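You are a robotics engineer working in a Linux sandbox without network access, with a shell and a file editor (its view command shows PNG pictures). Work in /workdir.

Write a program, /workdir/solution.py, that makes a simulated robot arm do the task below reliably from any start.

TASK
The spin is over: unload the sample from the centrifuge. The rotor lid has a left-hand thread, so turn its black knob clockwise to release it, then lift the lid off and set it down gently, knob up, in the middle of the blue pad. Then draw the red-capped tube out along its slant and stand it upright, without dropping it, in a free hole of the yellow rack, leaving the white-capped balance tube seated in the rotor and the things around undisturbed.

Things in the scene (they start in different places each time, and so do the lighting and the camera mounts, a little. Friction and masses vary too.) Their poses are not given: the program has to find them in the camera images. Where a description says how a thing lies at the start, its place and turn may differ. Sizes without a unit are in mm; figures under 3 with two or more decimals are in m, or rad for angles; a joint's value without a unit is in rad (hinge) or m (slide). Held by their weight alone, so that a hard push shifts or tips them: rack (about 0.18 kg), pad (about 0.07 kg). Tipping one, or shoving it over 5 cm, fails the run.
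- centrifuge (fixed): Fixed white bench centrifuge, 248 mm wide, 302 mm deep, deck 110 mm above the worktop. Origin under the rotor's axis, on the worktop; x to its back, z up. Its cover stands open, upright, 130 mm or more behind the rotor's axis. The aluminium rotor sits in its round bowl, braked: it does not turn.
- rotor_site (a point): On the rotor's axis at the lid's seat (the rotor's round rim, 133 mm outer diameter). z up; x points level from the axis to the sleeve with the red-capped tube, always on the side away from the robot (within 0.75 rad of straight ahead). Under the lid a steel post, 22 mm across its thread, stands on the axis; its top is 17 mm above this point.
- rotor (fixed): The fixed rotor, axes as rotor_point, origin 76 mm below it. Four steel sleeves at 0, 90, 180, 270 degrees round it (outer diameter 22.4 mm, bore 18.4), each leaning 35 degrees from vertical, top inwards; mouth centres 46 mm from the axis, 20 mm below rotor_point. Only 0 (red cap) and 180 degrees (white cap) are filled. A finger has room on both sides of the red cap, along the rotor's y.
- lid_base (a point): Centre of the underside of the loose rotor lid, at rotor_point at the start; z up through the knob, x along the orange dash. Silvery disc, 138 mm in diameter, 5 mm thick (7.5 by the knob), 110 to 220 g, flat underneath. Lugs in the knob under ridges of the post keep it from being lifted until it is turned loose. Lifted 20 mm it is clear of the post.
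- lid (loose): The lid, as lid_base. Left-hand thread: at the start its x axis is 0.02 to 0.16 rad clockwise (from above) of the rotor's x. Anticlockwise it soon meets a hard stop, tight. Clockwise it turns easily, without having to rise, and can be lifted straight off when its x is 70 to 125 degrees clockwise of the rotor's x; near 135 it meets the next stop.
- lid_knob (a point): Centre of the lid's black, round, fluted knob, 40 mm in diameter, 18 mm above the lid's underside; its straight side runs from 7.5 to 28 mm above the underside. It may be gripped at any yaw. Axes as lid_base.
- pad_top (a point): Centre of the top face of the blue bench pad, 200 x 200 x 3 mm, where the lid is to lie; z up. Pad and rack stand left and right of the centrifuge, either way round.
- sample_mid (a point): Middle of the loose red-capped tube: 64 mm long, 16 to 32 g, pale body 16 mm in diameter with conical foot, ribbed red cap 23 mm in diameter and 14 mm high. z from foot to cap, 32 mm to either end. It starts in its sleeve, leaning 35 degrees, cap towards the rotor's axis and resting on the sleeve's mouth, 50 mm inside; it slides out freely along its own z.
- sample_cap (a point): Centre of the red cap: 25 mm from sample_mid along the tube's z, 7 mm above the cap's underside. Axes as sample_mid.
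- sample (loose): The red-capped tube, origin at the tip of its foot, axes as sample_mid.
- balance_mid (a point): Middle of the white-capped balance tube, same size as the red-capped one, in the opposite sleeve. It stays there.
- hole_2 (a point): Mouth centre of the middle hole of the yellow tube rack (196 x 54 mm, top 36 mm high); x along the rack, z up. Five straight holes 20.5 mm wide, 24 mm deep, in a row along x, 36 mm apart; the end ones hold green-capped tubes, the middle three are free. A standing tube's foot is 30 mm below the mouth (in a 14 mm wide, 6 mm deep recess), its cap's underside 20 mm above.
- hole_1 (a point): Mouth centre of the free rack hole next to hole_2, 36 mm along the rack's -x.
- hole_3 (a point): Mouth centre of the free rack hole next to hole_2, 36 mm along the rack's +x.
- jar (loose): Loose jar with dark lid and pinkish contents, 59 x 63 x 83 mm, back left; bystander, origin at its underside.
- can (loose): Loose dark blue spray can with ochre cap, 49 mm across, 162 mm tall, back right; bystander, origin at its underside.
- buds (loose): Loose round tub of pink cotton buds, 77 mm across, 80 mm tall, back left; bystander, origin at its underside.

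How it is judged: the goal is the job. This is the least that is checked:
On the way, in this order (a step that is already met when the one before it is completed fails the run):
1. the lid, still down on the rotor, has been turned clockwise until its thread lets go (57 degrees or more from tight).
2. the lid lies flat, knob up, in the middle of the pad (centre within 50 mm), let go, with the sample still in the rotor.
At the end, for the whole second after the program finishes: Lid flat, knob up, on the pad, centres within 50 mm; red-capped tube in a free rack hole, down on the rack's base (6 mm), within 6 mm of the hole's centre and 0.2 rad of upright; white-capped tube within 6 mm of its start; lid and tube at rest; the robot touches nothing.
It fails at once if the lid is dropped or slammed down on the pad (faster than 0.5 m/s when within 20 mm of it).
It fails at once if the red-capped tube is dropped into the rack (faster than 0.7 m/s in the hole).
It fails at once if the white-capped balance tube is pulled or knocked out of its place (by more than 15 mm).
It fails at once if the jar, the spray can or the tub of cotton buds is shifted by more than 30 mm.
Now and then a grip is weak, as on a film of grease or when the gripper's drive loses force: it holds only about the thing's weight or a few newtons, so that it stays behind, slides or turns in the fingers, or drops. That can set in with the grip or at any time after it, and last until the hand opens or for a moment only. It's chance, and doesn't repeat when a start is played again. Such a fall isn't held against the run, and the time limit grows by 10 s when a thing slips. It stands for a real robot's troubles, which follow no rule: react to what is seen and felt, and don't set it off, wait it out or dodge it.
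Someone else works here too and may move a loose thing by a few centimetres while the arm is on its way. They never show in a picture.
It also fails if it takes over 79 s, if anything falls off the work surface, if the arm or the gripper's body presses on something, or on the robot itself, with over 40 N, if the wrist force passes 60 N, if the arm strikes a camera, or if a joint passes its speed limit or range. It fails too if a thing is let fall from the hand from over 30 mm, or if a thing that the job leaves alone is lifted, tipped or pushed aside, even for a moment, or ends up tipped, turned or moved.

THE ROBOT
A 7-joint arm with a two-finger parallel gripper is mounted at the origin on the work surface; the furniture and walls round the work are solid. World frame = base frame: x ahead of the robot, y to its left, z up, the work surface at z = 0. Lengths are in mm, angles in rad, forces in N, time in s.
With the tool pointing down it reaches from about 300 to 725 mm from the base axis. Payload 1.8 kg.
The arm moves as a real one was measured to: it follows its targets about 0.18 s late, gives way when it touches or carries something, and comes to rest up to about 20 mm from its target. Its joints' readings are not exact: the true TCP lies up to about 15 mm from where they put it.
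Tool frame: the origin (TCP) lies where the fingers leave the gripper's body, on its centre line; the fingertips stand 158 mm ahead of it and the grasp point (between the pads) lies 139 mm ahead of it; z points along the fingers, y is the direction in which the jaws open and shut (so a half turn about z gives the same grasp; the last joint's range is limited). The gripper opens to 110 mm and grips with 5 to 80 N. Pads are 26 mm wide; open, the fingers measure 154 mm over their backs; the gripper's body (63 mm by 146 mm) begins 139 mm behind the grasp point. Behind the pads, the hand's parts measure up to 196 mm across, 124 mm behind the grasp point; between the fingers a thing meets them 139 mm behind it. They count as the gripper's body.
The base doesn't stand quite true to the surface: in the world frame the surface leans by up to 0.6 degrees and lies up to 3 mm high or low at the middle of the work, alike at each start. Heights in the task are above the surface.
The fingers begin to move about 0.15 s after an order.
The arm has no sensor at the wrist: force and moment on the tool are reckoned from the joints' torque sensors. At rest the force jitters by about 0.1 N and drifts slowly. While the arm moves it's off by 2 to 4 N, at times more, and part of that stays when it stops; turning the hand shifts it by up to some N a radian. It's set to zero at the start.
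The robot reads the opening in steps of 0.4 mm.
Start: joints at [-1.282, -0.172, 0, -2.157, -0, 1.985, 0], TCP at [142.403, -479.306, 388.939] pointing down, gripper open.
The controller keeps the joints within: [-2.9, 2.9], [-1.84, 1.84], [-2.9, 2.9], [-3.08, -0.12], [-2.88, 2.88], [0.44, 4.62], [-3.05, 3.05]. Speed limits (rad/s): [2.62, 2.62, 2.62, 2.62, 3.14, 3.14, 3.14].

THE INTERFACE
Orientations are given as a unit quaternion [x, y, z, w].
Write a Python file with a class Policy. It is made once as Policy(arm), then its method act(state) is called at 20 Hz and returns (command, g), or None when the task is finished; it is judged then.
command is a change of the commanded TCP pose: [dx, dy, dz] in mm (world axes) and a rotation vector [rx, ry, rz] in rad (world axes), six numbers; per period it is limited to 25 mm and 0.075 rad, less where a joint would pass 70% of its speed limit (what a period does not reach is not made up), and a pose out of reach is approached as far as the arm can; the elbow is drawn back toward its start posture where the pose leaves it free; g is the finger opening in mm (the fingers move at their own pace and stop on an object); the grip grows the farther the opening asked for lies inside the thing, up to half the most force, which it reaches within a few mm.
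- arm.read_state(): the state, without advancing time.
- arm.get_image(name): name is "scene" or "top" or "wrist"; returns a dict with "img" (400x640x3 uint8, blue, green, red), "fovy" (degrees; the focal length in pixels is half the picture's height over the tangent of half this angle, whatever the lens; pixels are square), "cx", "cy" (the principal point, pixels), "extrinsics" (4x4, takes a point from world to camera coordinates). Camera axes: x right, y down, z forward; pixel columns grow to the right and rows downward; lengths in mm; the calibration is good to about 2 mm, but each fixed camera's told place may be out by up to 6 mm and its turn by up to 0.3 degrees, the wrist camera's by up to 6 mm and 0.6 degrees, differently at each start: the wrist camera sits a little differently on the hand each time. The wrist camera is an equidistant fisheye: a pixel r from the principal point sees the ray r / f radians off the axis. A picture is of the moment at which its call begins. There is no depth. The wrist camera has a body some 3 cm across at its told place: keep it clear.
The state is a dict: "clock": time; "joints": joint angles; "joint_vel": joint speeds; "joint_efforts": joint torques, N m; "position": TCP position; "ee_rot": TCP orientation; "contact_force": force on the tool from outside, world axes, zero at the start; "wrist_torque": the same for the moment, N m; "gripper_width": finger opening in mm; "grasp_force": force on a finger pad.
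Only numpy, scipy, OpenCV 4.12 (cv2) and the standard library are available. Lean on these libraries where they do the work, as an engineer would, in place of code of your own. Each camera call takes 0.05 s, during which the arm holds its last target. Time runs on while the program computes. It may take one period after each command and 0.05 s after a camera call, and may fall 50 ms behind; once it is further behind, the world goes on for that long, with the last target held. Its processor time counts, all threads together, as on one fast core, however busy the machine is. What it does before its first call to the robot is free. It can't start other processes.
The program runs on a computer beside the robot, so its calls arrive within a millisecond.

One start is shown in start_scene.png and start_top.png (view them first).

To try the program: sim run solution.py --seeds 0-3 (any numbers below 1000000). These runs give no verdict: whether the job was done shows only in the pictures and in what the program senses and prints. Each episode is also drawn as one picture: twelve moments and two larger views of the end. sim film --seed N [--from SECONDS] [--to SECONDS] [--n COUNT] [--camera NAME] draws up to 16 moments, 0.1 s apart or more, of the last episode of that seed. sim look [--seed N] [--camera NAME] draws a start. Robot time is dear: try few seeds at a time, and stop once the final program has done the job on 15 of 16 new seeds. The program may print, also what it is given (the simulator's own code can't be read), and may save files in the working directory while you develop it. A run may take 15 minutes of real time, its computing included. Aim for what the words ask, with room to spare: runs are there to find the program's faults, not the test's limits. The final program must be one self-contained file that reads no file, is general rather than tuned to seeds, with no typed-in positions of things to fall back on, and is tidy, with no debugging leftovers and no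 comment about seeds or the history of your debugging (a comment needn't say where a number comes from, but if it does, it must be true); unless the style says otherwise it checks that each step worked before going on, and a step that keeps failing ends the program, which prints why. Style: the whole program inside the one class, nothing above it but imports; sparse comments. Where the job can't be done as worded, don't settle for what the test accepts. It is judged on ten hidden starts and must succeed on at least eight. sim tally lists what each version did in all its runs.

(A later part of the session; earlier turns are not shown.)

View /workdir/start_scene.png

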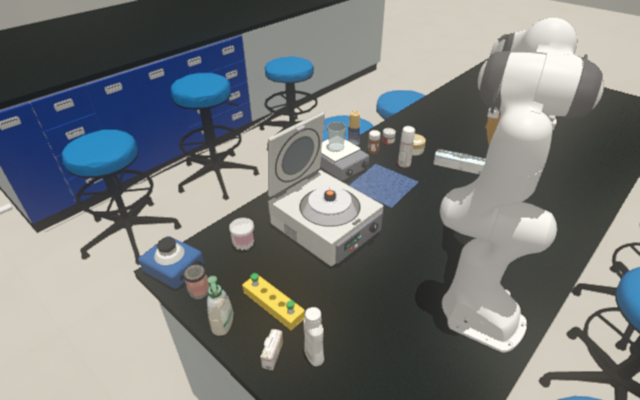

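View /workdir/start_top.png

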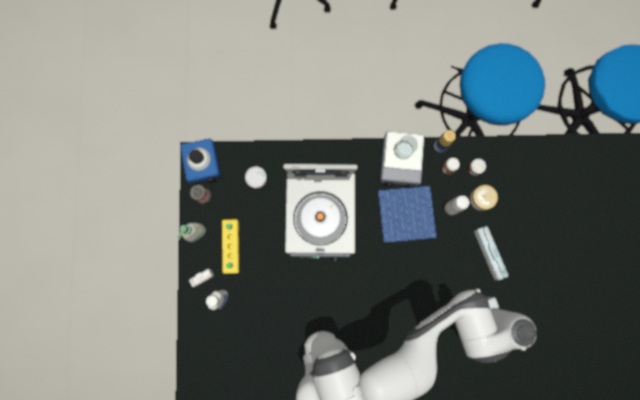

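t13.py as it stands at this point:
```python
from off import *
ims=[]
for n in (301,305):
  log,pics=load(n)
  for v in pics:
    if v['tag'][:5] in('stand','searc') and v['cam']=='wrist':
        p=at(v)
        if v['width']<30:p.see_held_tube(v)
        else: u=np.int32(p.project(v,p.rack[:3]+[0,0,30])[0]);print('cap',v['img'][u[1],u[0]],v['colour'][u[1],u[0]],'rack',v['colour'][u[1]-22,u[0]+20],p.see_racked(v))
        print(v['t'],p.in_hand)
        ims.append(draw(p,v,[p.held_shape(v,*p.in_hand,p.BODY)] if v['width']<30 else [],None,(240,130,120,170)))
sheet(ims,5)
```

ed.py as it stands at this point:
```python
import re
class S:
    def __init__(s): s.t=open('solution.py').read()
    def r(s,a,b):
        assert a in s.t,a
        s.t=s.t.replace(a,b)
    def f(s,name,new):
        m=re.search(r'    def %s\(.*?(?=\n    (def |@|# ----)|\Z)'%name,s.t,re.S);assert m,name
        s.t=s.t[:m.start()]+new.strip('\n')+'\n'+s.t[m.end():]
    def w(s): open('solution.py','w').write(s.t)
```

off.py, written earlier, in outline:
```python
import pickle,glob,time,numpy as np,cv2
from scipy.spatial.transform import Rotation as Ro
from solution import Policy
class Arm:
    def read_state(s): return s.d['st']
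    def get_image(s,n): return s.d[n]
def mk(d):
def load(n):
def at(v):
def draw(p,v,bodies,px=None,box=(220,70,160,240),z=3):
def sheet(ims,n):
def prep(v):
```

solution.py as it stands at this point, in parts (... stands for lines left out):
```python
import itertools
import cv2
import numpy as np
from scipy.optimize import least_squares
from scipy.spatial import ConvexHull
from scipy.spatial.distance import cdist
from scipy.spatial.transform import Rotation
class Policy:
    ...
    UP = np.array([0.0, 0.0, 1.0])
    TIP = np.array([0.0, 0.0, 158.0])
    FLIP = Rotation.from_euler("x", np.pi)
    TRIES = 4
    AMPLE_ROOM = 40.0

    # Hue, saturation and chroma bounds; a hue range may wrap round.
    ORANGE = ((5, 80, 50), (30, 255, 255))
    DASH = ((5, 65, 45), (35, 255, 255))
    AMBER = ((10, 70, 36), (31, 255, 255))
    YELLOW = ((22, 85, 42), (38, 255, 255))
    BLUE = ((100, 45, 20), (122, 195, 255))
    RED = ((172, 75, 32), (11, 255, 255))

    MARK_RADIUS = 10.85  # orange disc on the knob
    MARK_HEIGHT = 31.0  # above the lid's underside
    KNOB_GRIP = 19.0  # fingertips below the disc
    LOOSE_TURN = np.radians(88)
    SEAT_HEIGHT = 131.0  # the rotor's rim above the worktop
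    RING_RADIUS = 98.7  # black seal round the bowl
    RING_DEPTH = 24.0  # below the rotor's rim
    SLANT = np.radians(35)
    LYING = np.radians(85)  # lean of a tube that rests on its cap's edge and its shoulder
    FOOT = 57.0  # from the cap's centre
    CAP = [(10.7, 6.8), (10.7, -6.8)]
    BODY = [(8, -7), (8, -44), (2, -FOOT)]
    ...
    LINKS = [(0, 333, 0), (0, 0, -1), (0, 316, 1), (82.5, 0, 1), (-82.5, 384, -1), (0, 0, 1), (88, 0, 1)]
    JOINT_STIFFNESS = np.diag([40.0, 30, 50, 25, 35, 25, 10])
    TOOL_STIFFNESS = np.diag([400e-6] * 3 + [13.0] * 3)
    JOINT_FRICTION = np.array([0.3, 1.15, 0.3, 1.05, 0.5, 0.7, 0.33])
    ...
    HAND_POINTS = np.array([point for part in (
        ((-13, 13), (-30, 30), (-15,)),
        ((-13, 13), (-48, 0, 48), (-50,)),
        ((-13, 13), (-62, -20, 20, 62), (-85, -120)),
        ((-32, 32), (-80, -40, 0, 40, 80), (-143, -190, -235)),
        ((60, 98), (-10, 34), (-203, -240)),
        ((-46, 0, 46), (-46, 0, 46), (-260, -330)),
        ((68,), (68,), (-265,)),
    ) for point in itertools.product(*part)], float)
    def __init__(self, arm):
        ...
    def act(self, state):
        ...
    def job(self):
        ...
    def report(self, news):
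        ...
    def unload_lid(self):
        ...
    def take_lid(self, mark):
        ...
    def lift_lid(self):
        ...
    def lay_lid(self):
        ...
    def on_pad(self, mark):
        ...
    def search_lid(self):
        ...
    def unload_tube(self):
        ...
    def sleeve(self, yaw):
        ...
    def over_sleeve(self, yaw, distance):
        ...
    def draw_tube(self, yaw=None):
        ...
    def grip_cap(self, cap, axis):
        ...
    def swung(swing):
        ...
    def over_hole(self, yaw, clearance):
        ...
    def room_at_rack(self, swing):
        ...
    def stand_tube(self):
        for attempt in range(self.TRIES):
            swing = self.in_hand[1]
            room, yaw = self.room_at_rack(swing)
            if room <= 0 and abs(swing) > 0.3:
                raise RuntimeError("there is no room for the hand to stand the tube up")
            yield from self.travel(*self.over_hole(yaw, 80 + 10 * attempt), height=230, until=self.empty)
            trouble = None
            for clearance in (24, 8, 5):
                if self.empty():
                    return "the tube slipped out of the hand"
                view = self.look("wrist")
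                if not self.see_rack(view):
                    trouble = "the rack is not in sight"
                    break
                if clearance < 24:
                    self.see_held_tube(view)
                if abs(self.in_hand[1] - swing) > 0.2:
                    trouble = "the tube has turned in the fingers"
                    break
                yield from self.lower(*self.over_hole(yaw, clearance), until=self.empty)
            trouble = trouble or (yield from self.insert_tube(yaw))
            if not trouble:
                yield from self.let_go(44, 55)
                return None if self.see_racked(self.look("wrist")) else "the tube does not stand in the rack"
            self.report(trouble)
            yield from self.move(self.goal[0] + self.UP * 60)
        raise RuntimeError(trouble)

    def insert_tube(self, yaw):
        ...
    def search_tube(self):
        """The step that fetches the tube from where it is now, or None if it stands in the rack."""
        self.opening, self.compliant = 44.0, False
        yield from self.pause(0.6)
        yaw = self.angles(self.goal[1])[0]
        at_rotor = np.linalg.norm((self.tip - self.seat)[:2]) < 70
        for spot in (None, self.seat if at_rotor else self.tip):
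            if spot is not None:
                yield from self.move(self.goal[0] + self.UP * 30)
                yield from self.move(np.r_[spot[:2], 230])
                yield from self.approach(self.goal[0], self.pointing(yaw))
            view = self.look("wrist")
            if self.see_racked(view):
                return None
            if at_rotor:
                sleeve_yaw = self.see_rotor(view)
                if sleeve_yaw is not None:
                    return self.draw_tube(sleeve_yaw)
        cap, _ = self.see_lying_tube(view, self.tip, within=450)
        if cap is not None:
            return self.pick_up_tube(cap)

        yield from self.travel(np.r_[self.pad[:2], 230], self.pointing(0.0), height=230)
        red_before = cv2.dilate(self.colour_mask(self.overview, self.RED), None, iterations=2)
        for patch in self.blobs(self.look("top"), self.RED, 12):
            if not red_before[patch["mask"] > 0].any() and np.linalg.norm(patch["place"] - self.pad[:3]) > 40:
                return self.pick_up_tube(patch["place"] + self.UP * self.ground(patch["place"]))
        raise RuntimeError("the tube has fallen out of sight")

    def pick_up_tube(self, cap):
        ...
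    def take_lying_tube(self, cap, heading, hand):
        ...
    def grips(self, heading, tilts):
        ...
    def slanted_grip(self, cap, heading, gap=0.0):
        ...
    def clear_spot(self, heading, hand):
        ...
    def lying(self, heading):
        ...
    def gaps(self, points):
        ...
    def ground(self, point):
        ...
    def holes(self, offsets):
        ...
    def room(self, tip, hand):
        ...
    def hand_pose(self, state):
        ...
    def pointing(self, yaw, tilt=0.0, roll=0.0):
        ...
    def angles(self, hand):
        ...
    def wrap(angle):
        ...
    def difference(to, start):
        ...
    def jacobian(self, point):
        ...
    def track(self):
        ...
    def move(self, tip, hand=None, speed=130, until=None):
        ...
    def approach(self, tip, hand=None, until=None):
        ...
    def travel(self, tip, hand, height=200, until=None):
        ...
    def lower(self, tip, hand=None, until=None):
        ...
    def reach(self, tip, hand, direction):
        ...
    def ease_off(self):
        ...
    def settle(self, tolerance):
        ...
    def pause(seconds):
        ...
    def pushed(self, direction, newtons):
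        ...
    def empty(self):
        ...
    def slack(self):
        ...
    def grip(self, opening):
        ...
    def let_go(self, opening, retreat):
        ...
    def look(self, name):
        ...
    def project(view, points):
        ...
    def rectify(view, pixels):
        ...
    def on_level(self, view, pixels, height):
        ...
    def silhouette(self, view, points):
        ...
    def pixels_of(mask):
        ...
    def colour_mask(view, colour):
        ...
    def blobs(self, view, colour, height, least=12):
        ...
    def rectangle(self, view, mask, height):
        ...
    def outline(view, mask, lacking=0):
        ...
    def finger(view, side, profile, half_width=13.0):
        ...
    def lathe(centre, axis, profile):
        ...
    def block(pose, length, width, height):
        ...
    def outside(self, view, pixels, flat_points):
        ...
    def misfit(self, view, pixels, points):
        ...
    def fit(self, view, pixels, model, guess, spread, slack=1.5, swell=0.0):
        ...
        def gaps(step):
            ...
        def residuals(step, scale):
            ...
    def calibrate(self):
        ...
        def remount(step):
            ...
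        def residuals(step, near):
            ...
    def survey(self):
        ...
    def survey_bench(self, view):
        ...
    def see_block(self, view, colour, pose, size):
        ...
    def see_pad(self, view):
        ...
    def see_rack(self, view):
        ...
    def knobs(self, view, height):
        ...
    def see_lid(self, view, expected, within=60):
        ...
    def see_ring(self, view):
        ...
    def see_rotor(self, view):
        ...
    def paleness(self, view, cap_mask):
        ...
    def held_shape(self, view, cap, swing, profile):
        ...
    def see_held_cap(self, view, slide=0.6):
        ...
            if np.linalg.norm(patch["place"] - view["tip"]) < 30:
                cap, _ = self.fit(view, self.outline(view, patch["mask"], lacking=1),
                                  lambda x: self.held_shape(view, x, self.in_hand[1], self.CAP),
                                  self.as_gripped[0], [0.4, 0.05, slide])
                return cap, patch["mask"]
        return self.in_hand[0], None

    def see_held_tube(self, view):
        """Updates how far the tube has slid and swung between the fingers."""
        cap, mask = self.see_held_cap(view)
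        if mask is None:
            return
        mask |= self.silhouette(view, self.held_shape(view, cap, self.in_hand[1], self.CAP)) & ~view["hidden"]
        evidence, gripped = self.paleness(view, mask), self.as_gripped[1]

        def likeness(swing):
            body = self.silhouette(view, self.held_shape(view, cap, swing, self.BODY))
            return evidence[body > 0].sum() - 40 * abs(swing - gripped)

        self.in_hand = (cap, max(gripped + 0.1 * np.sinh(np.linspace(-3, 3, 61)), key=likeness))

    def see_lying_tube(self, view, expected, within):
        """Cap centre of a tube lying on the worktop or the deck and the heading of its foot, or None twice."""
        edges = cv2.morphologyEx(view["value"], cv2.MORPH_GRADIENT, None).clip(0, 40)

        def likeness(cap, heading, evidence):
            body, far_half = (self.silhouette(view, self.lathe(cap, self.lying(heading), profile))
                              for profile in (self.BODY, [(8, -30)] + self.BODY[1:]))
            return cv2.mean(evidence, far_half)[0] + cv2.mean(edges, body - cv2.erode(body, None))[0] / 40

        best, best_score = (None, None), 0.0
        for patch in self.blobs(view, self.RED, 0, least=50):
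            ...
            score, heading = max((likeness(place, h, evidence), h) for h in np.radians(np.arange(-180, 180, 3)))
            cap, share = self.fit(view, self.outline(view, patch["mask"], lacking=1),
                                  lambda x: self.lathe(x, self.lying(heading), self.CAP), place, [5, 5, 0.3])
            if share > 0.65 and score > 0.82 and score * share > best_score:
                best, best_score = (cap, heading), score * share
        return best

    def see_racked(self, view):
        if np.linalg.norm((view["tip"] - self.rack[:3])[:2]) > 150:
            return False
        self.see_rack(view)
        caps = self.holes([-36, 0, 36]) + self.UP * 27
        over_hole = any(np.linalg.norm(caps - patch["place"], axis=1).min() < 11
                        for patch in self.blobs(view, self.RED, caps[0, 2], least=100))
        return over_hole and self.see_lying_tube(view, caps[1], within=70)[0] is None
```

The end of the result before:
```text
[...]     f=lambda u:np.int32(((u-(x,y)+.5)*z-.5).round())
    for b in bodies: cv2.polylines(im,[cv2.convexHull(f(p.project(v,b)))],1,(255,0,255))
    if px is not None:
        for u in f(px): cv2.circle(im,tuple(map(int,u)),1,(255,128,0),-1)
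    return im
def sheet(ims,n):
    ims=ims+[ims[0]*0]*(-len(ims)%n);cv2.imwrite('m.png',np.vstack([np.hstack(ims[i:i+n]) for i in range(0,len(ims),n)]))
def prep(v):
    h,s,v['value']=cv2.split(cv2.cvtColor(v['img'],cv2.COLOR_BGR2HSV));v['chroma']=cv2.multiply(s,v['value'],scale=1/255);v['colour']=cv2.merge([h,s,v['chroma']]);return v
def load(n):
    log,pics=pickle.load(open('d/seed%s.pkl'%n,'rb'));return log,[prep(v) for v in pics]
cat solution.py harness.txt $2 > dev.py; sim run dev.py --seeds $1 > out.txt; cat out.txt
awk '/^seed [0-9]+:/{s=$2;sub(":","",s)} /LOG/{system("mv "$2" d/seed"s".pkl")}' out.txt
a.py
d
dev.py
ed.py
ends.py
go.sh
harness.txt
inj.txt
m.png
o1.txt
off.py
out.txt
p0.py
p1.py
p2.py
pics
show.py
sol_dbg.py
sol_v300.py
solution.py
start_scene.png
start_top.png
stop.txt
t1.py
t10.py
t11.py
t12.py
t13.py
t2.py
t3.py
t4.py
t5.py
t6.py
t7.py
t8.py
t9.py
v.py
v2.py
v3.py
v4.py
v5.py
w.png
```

```bash
cd /workdir && python3 t13.py
```

View /workdir/m.png

```text
33.0 (array([-4.35,  0.01, -4.1 ]), np.float64(-0.10035118536120405))
34.45 (array([-4.35,  0.01, -4.1 ]), np.float64(-0.10035118536120405))
35.3 (array([-4.35,  0.01, -4.1 ]), np.float64(-0.10035118536120405))
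cap [  0  97 234] [ 12 255 234] rack [ 26 255 249] False
39.0 (array([-4.35,  0.01, -4.1 ]), np.float64(-0.10035118536120405))
cap [  0  99 234] [ 13 255 234] rack [ 26 255 250] False
39.65 (array([-4.35,  0.01, -4.1 ]), np.float64(-0.10035118536120405))
cap [  0 111 247] [ 13 255 247] rack [ 28 255 253] False
41.85 (array([-4.35,  0.01, -4.1 ]), np.float64(-0.10035118536120405))
32.25 (array([-4.38,  0.  , -3.03]), np.float64(0.9040352236467173))
33.75 (array([-4.54, -0.01, -2.99]), np.float64(0.9040352236467173))
```

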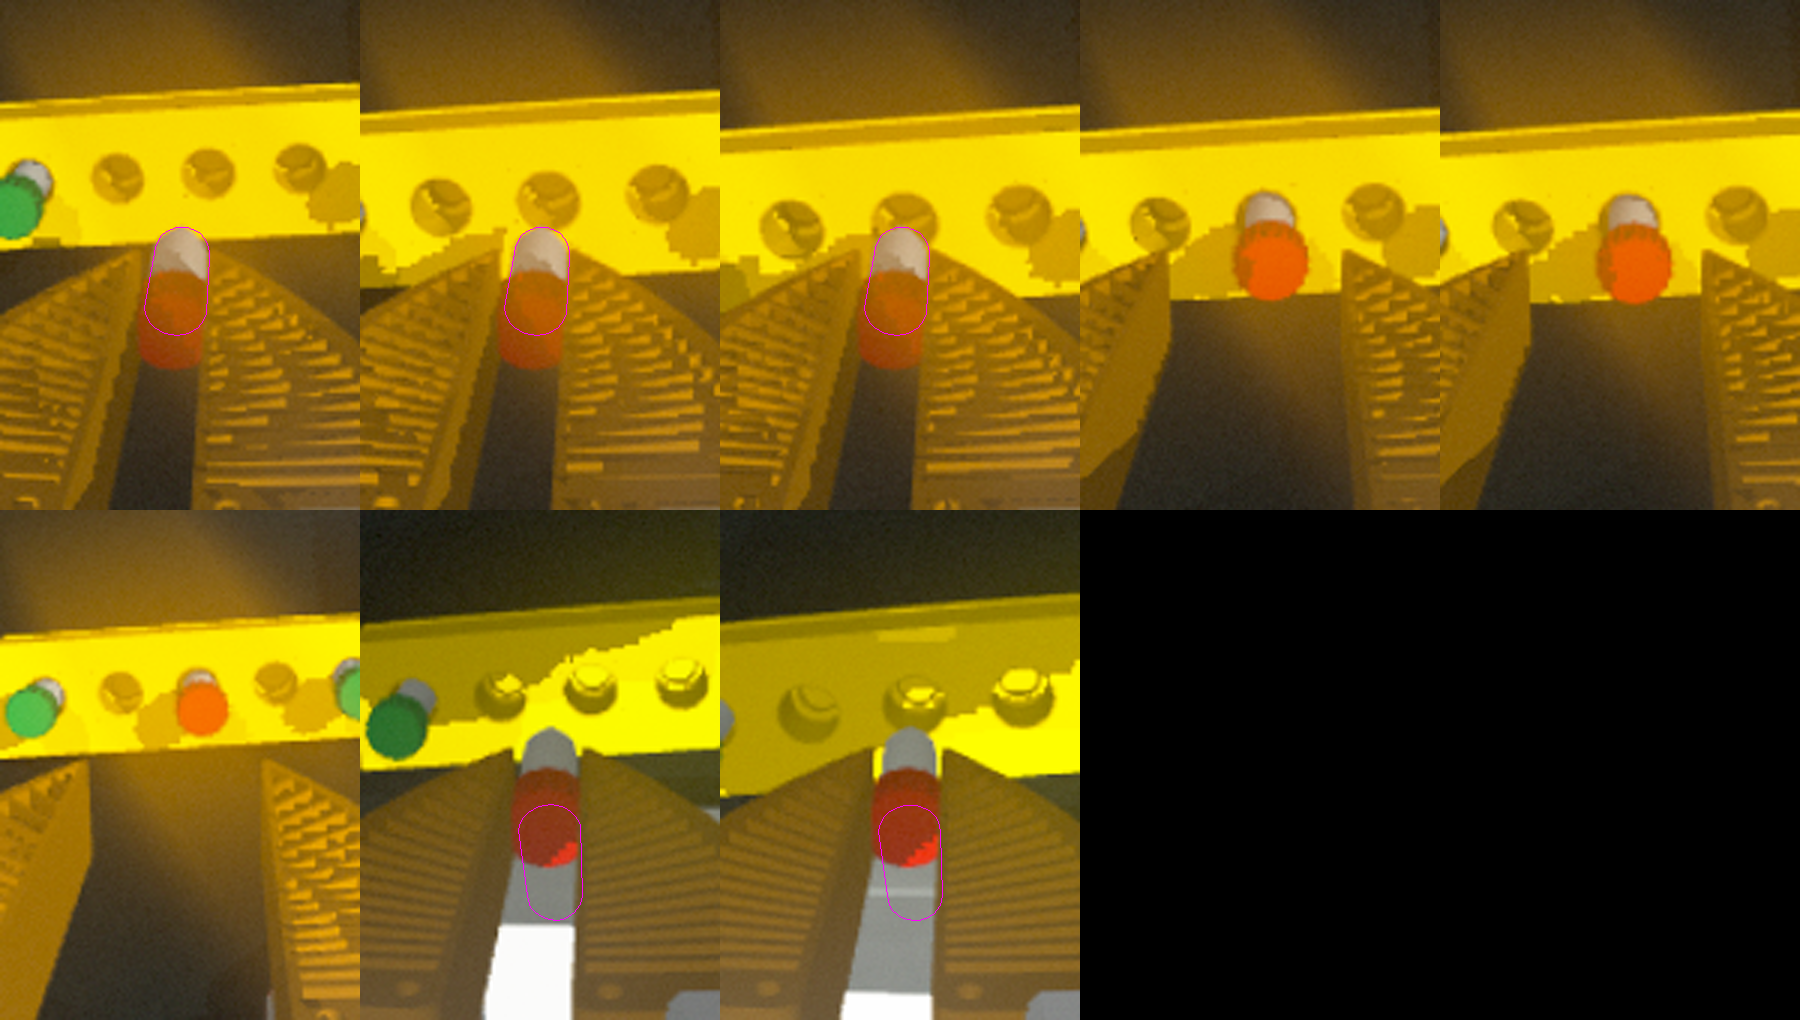

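```bash
cd /workdir && python3 - <<'E'
from ed import *
s=S()
s.f('see_held_tube','''    def see_held_tube(self, view):
        """Updates how far the tube has slid and swung between the fingers."""
        cap, mask = self.see_held_cap(view)
        if mask is None:
            return
        mask |= self.silhouette(view, self.held_shape(view, cap, self.in_hand[1], self.CAP)) & ~view["hidden"]
        evidence = self.paleness(view, mask)
        changes = 0.1 * np.sinh(np.linspace(-3, 3, 61))
        swings = self.as_gripped[1] + changes
        bodies = [self.silhouette(view, self.held_shape(view, cap, swing, self.BODY)) > 0 for swing in swings]

        # What is pale against the rack can only be a tube; other backgrounds may be pale themselves.
        against_rack = self.silhouette(view, self.block(self.rack, 190, 48, 0)) > 0
        for trusted in (against_rack | (evidence < 0), True):
            weights = evidence * trusted
            likeness = np.array([weights[body].sum() for body in bodies]) - 40 * np.abs(changes)
            if likeness.max() > 15:
                break
        self.in_hand = (cap, swings[np.argmax(likeness)])
''')
s.f('see_racked','''    def see_racked(self, view):
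        if np.linalg.norm((view["tip"] - self.rack[:3])[:2]) > 150:
            return False
        self.see_rack(view)
        caps = self.holes([-36, 0, 36]) + self.UP * 27
        reddish = self.colour_mask(view, self.REDDISH)
        filled = max(cv2.mean(reddish, self.silhouette(view, self.lathe(cap, self.UP, self.CAP)))[0] for cap in caps)
        return filled > 0.42 * 255 and self.see_lying_tube(view, caps[1], within=70)[0] is None
''')
s.r('''    RED = ((172, 75, 32), (11, 255, 255))
''','''    RED = ((172, 75, 32), (11, 255, 255))
    REDDISH = ((172, 75, 32), (17, 255, 255))  # red in the rack's yellow glare
''')
s.w()
E
tail -c 600 solution.py; sed -e 's/            if likeness.max() > 15:/            print("   lk",round(likeness.max()),round(changes[np.argmax(likeness)],2),end="")\n&/' -e 's/        return filled > 0.42/        print("   filled",[round(cv2.mean(reddish, self.silhouette(view, self.lathe(cap, self.UP, self.CAP)))[0]\/255,2) for cap in caps],end="")\n&/' solution.py > sol_dbg.py
cat > t14.py <<'E'
import off,sol_dbg,sys
off.Policy=sol_dbg.Policy
from off import *
for n in sys.argv[1:]:
  log,pics=load(n);print('seed',n)
  for v in pics:
    if v['tag'][:5] in('stand','searc') and v['cam']=='wrist' and v['tag'][:8]!='search_l':
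        p=at(v);p.overview=pics[1];p.clutter_gap=np.zeros((400,640),np.float32);print(v['t'],round(v['tip'][2]),end='');t0=time.process_time()
        if v['width']<30:
            p.see_rack(v);t0=time.process_time();p.see_held_tube(v);print('  as',round(p.as_gripped[1],2),end='')
        else: print(p.see_racked(v),end='')
        print('   %.3f'%(time.process_time()-t0))
E
OMP_NUM_THREADS=1 python3 t14.py 301 305 206 106 0 1 2 3 4 5 6 7 8 9 10 11;  OMP_NUM_THREADS=1 python3 t12.py 301 305 206 106 0 1 2 3 4 5 6 7 8 9 10 11
```

```text
0.82 and score * share > best_score:
                best, best_score = (cap, heading), score * share
        return best

    def see_racked(self, view):
        if np.linalg.norm((view["tip"] - self.rack[:3])[:2]) > 150:
            return False
        self.see_rack(view)
        caps = self.holes([-36, 0, 36]) + self.UP * 27
        reddish = self.colour_mask(view, self.REDDISH)
        filled = max(cv2.mean(reddish, self.silhouette(view, self.lathe(cap, self.UP, self.CAP)))[0] for cap in caps)
        return filled > 0.42 * 255 and self.see_lying_tube(view, caps[1], within=70)[0] is None
seed 301
33.0 168  as -0.1   0.004
34.45 109  as -0.1   0.006
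35.3 93  as -0.1   0.005
39.0 111   filled [0.0, 0.84, 0.0]True   0.073
39.65 109   filled [0.0, 0.83, 0.0]True   0.069
41.85 230   filled [0.0, 0.81, 0.0]True   0.063
seed 305
32.25 169   lk 41 0.02  as -0.1   0.069
33.75 112   lk 76 0.01  as -0.1   0.072
seed 206
32.55 169   lk 30 0.03  as -0.1   0.067
34.1 109   lk 77 0.02  as -0.1   0.065
41.0 179   lk 30 0.08  as -0.1   0.069
42.2 114   lk 55 0.04  as -0.1   0.067
44.3 188   lk -1 0.02   lk 90 0.01  as -0.1   0.067
45.5 109   lk 73 0.03  as -0.1   0.055
46.25 92   lk 77 0.02  as -0.1   0.060
50.0 111   filled [0.0, 0.7, 0.0]True   0.186
seed 106
25.05 139False   0.000
27.4 230False   0.000
seed 0
33.65 167   lk 100 0.02  as -0.11   0.054
35.3 117   lk 99 0.02  as -0.11   0.060
36.75 97   lk 104 0.02  as -0.11   0.065
38.75 55   lk 37 0.15  as -0.11   0.060
40.15 106   filled [0.63, 0.0, 0.0]True   0.243
seed 1
27.5 152False   0.000
36.35 168   lk -1 0.03   lk 88 0.01  as -0.1   0.057
37.95 115   lk 73 0.03  as -0.1   0.056
38.7 97   lk 73 0.04  as -0.1   0.052
42.5 114   filled [0.0, 0.72, 0.0]True   0.276
seed 2
32.6 166   lk 76 0.03  as -0.11   0.070
34.6 115   lk 96 0.03  as -0.11   0.073
36.05 96   lk 99 0.01  as -0.11   0.062
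38.0 54   lk 33 0.17  as -0.11   0.045
39.4 106   filled [0.65, 0.0, 0.0]True   0.162
seed 3
30.95 230   filled [0.0, 0.0, 0.0]False   0.050
31.8 231   filled [0.0, 0.0, 0.0]False   0.046
seed 4
44.4 170   lk -1 0.02   lk 80 0.0  as -0.1   0.062
45.7 158   filled [0.0, 0.0, 0.0]False   0.058
47.25 229   filled [0.0, 0.0, 0.0]False   0.054
seed 5
30.8 231   filled [0.0, 0.0, 0.0]False   0.066
31.7 231   filled [0.0, 0.0, 0.0]False   0.055
60.3 165   lk -20 0.49   lk 277 0.09  as -0.7   0.084
61.45 112   lk -20 0.45   lk 279 0.06  as -0.7   0.085
62.2 95   lk 36 0.09  as -0.7   0.068
66.15 103   filled [0.0, 0.58, 0.0]True   0.237
66.8833 102   filled [0.0, 0.59, 0.0]True   0.267
69.2917 230   filled [0.0, 0.58, 0.0]True   0.213
seed 6
32.9 168   lk 11 0.04   lk 92 0.04  as -0.1   0.078
34.4 113   lk 91 0.03  as -0.1   0.060
35.15 96   lk 94 0.02  as -0.1   0.062
38.85 115   filled [0.0, 0.83, 0.0]True   0.224
seed 7
33.4 169   lk -3 0.06   lk 78 0.05  as -0.1   0.071
34.55 111   lk 72 0.06  as -0.1   0.058
35.3 93   lk 75 0.06  as -0.1   0.054
39.15 110   filled [0.0, 0.83, 0.0]True   0.214
seed 8
31.45 168   lk -2 0.05   lk 92 0.0  as -0.1   0.078
32.75 157   filled [0.0, 0.55, 0.0]True   0.235
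seed 9
31.95 169   lk -3 0.08   lk 79 0.05  as -0.1   0.075
33.7 110   lk 55 0.09  as -0.1   0.072
34.45 92   lk 62 0.09  as -0.1   0.074
38.2 111   filled [0.0, 0.69, 0.0]True   0.227
seed 10
31.95 169   lk -2 0.04   lk 85 0.02  as -0.1   0.075
33.5 109   lk 78 0.04  as -0.1   0.061
34.25 92   lk 80 0.0  as -0.07   0.063
38.1 110   filled [0.65, 0.0, 0.0]True   0.256
seed 11
32.15 168   lk 0 0.03   lk 90 0.03  as -0.1   0.069
33.75 113   lk 82 0.03  as -0.1   0.053
34.5 96   lk 88 0.03  as -0.1   0.054
38.2 115   filled [0.0, 0.68, 0.0]True   0.203
Counter({'mark': 110, 'rack': 54, 'dash': 51, 'pad': 49, 'cap': 33, 'foot': 25, 'heldcap': 23, 'cal': 16, 'survey': 16, 'racked': 11})
('dim', 'cap') 4:2.0 6:2.7
('dim', 'dash') 301:nan
('dim', 'mark') 301:nan
('warm', 'cal') 5:2.4
('warm', 'cap') 305:2.7 6:3.2 9:4.3
('warm', 'mark') 301:2.8 305:3.0 206:2.1 0:2.6 0:2.2 1:2.3 1:2.6 1:2.8 3:2.7 3:2.2 4:2.2 4:2.2 4:2.1 7:2.8 7:2.4 7:2.1 7:2.6
('warm', 'rack') 7:2.0 7:2.2 10:2.1
('white', 'cap') 6:3.2 9:4.5
('white', 'foot') 301:2.4 301:2.4 7:6.9 7:2.1
('white', 'mark') 0:3.1 0:2.1 0:2.2 2:2.5 2:2.3 2:2.7 3:3.5 3:2.5 5:2.2 6:2.3 7:3.7 7:2.4 7:2.2 7:2.6 8:2.7 8:2.2 8:2.4
('white', 'rack') 206:2.0 0:2.7 0:3.3 7:nan 7:8.7 10:2.6 10:2.9 10:3.1 11:2.2
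```

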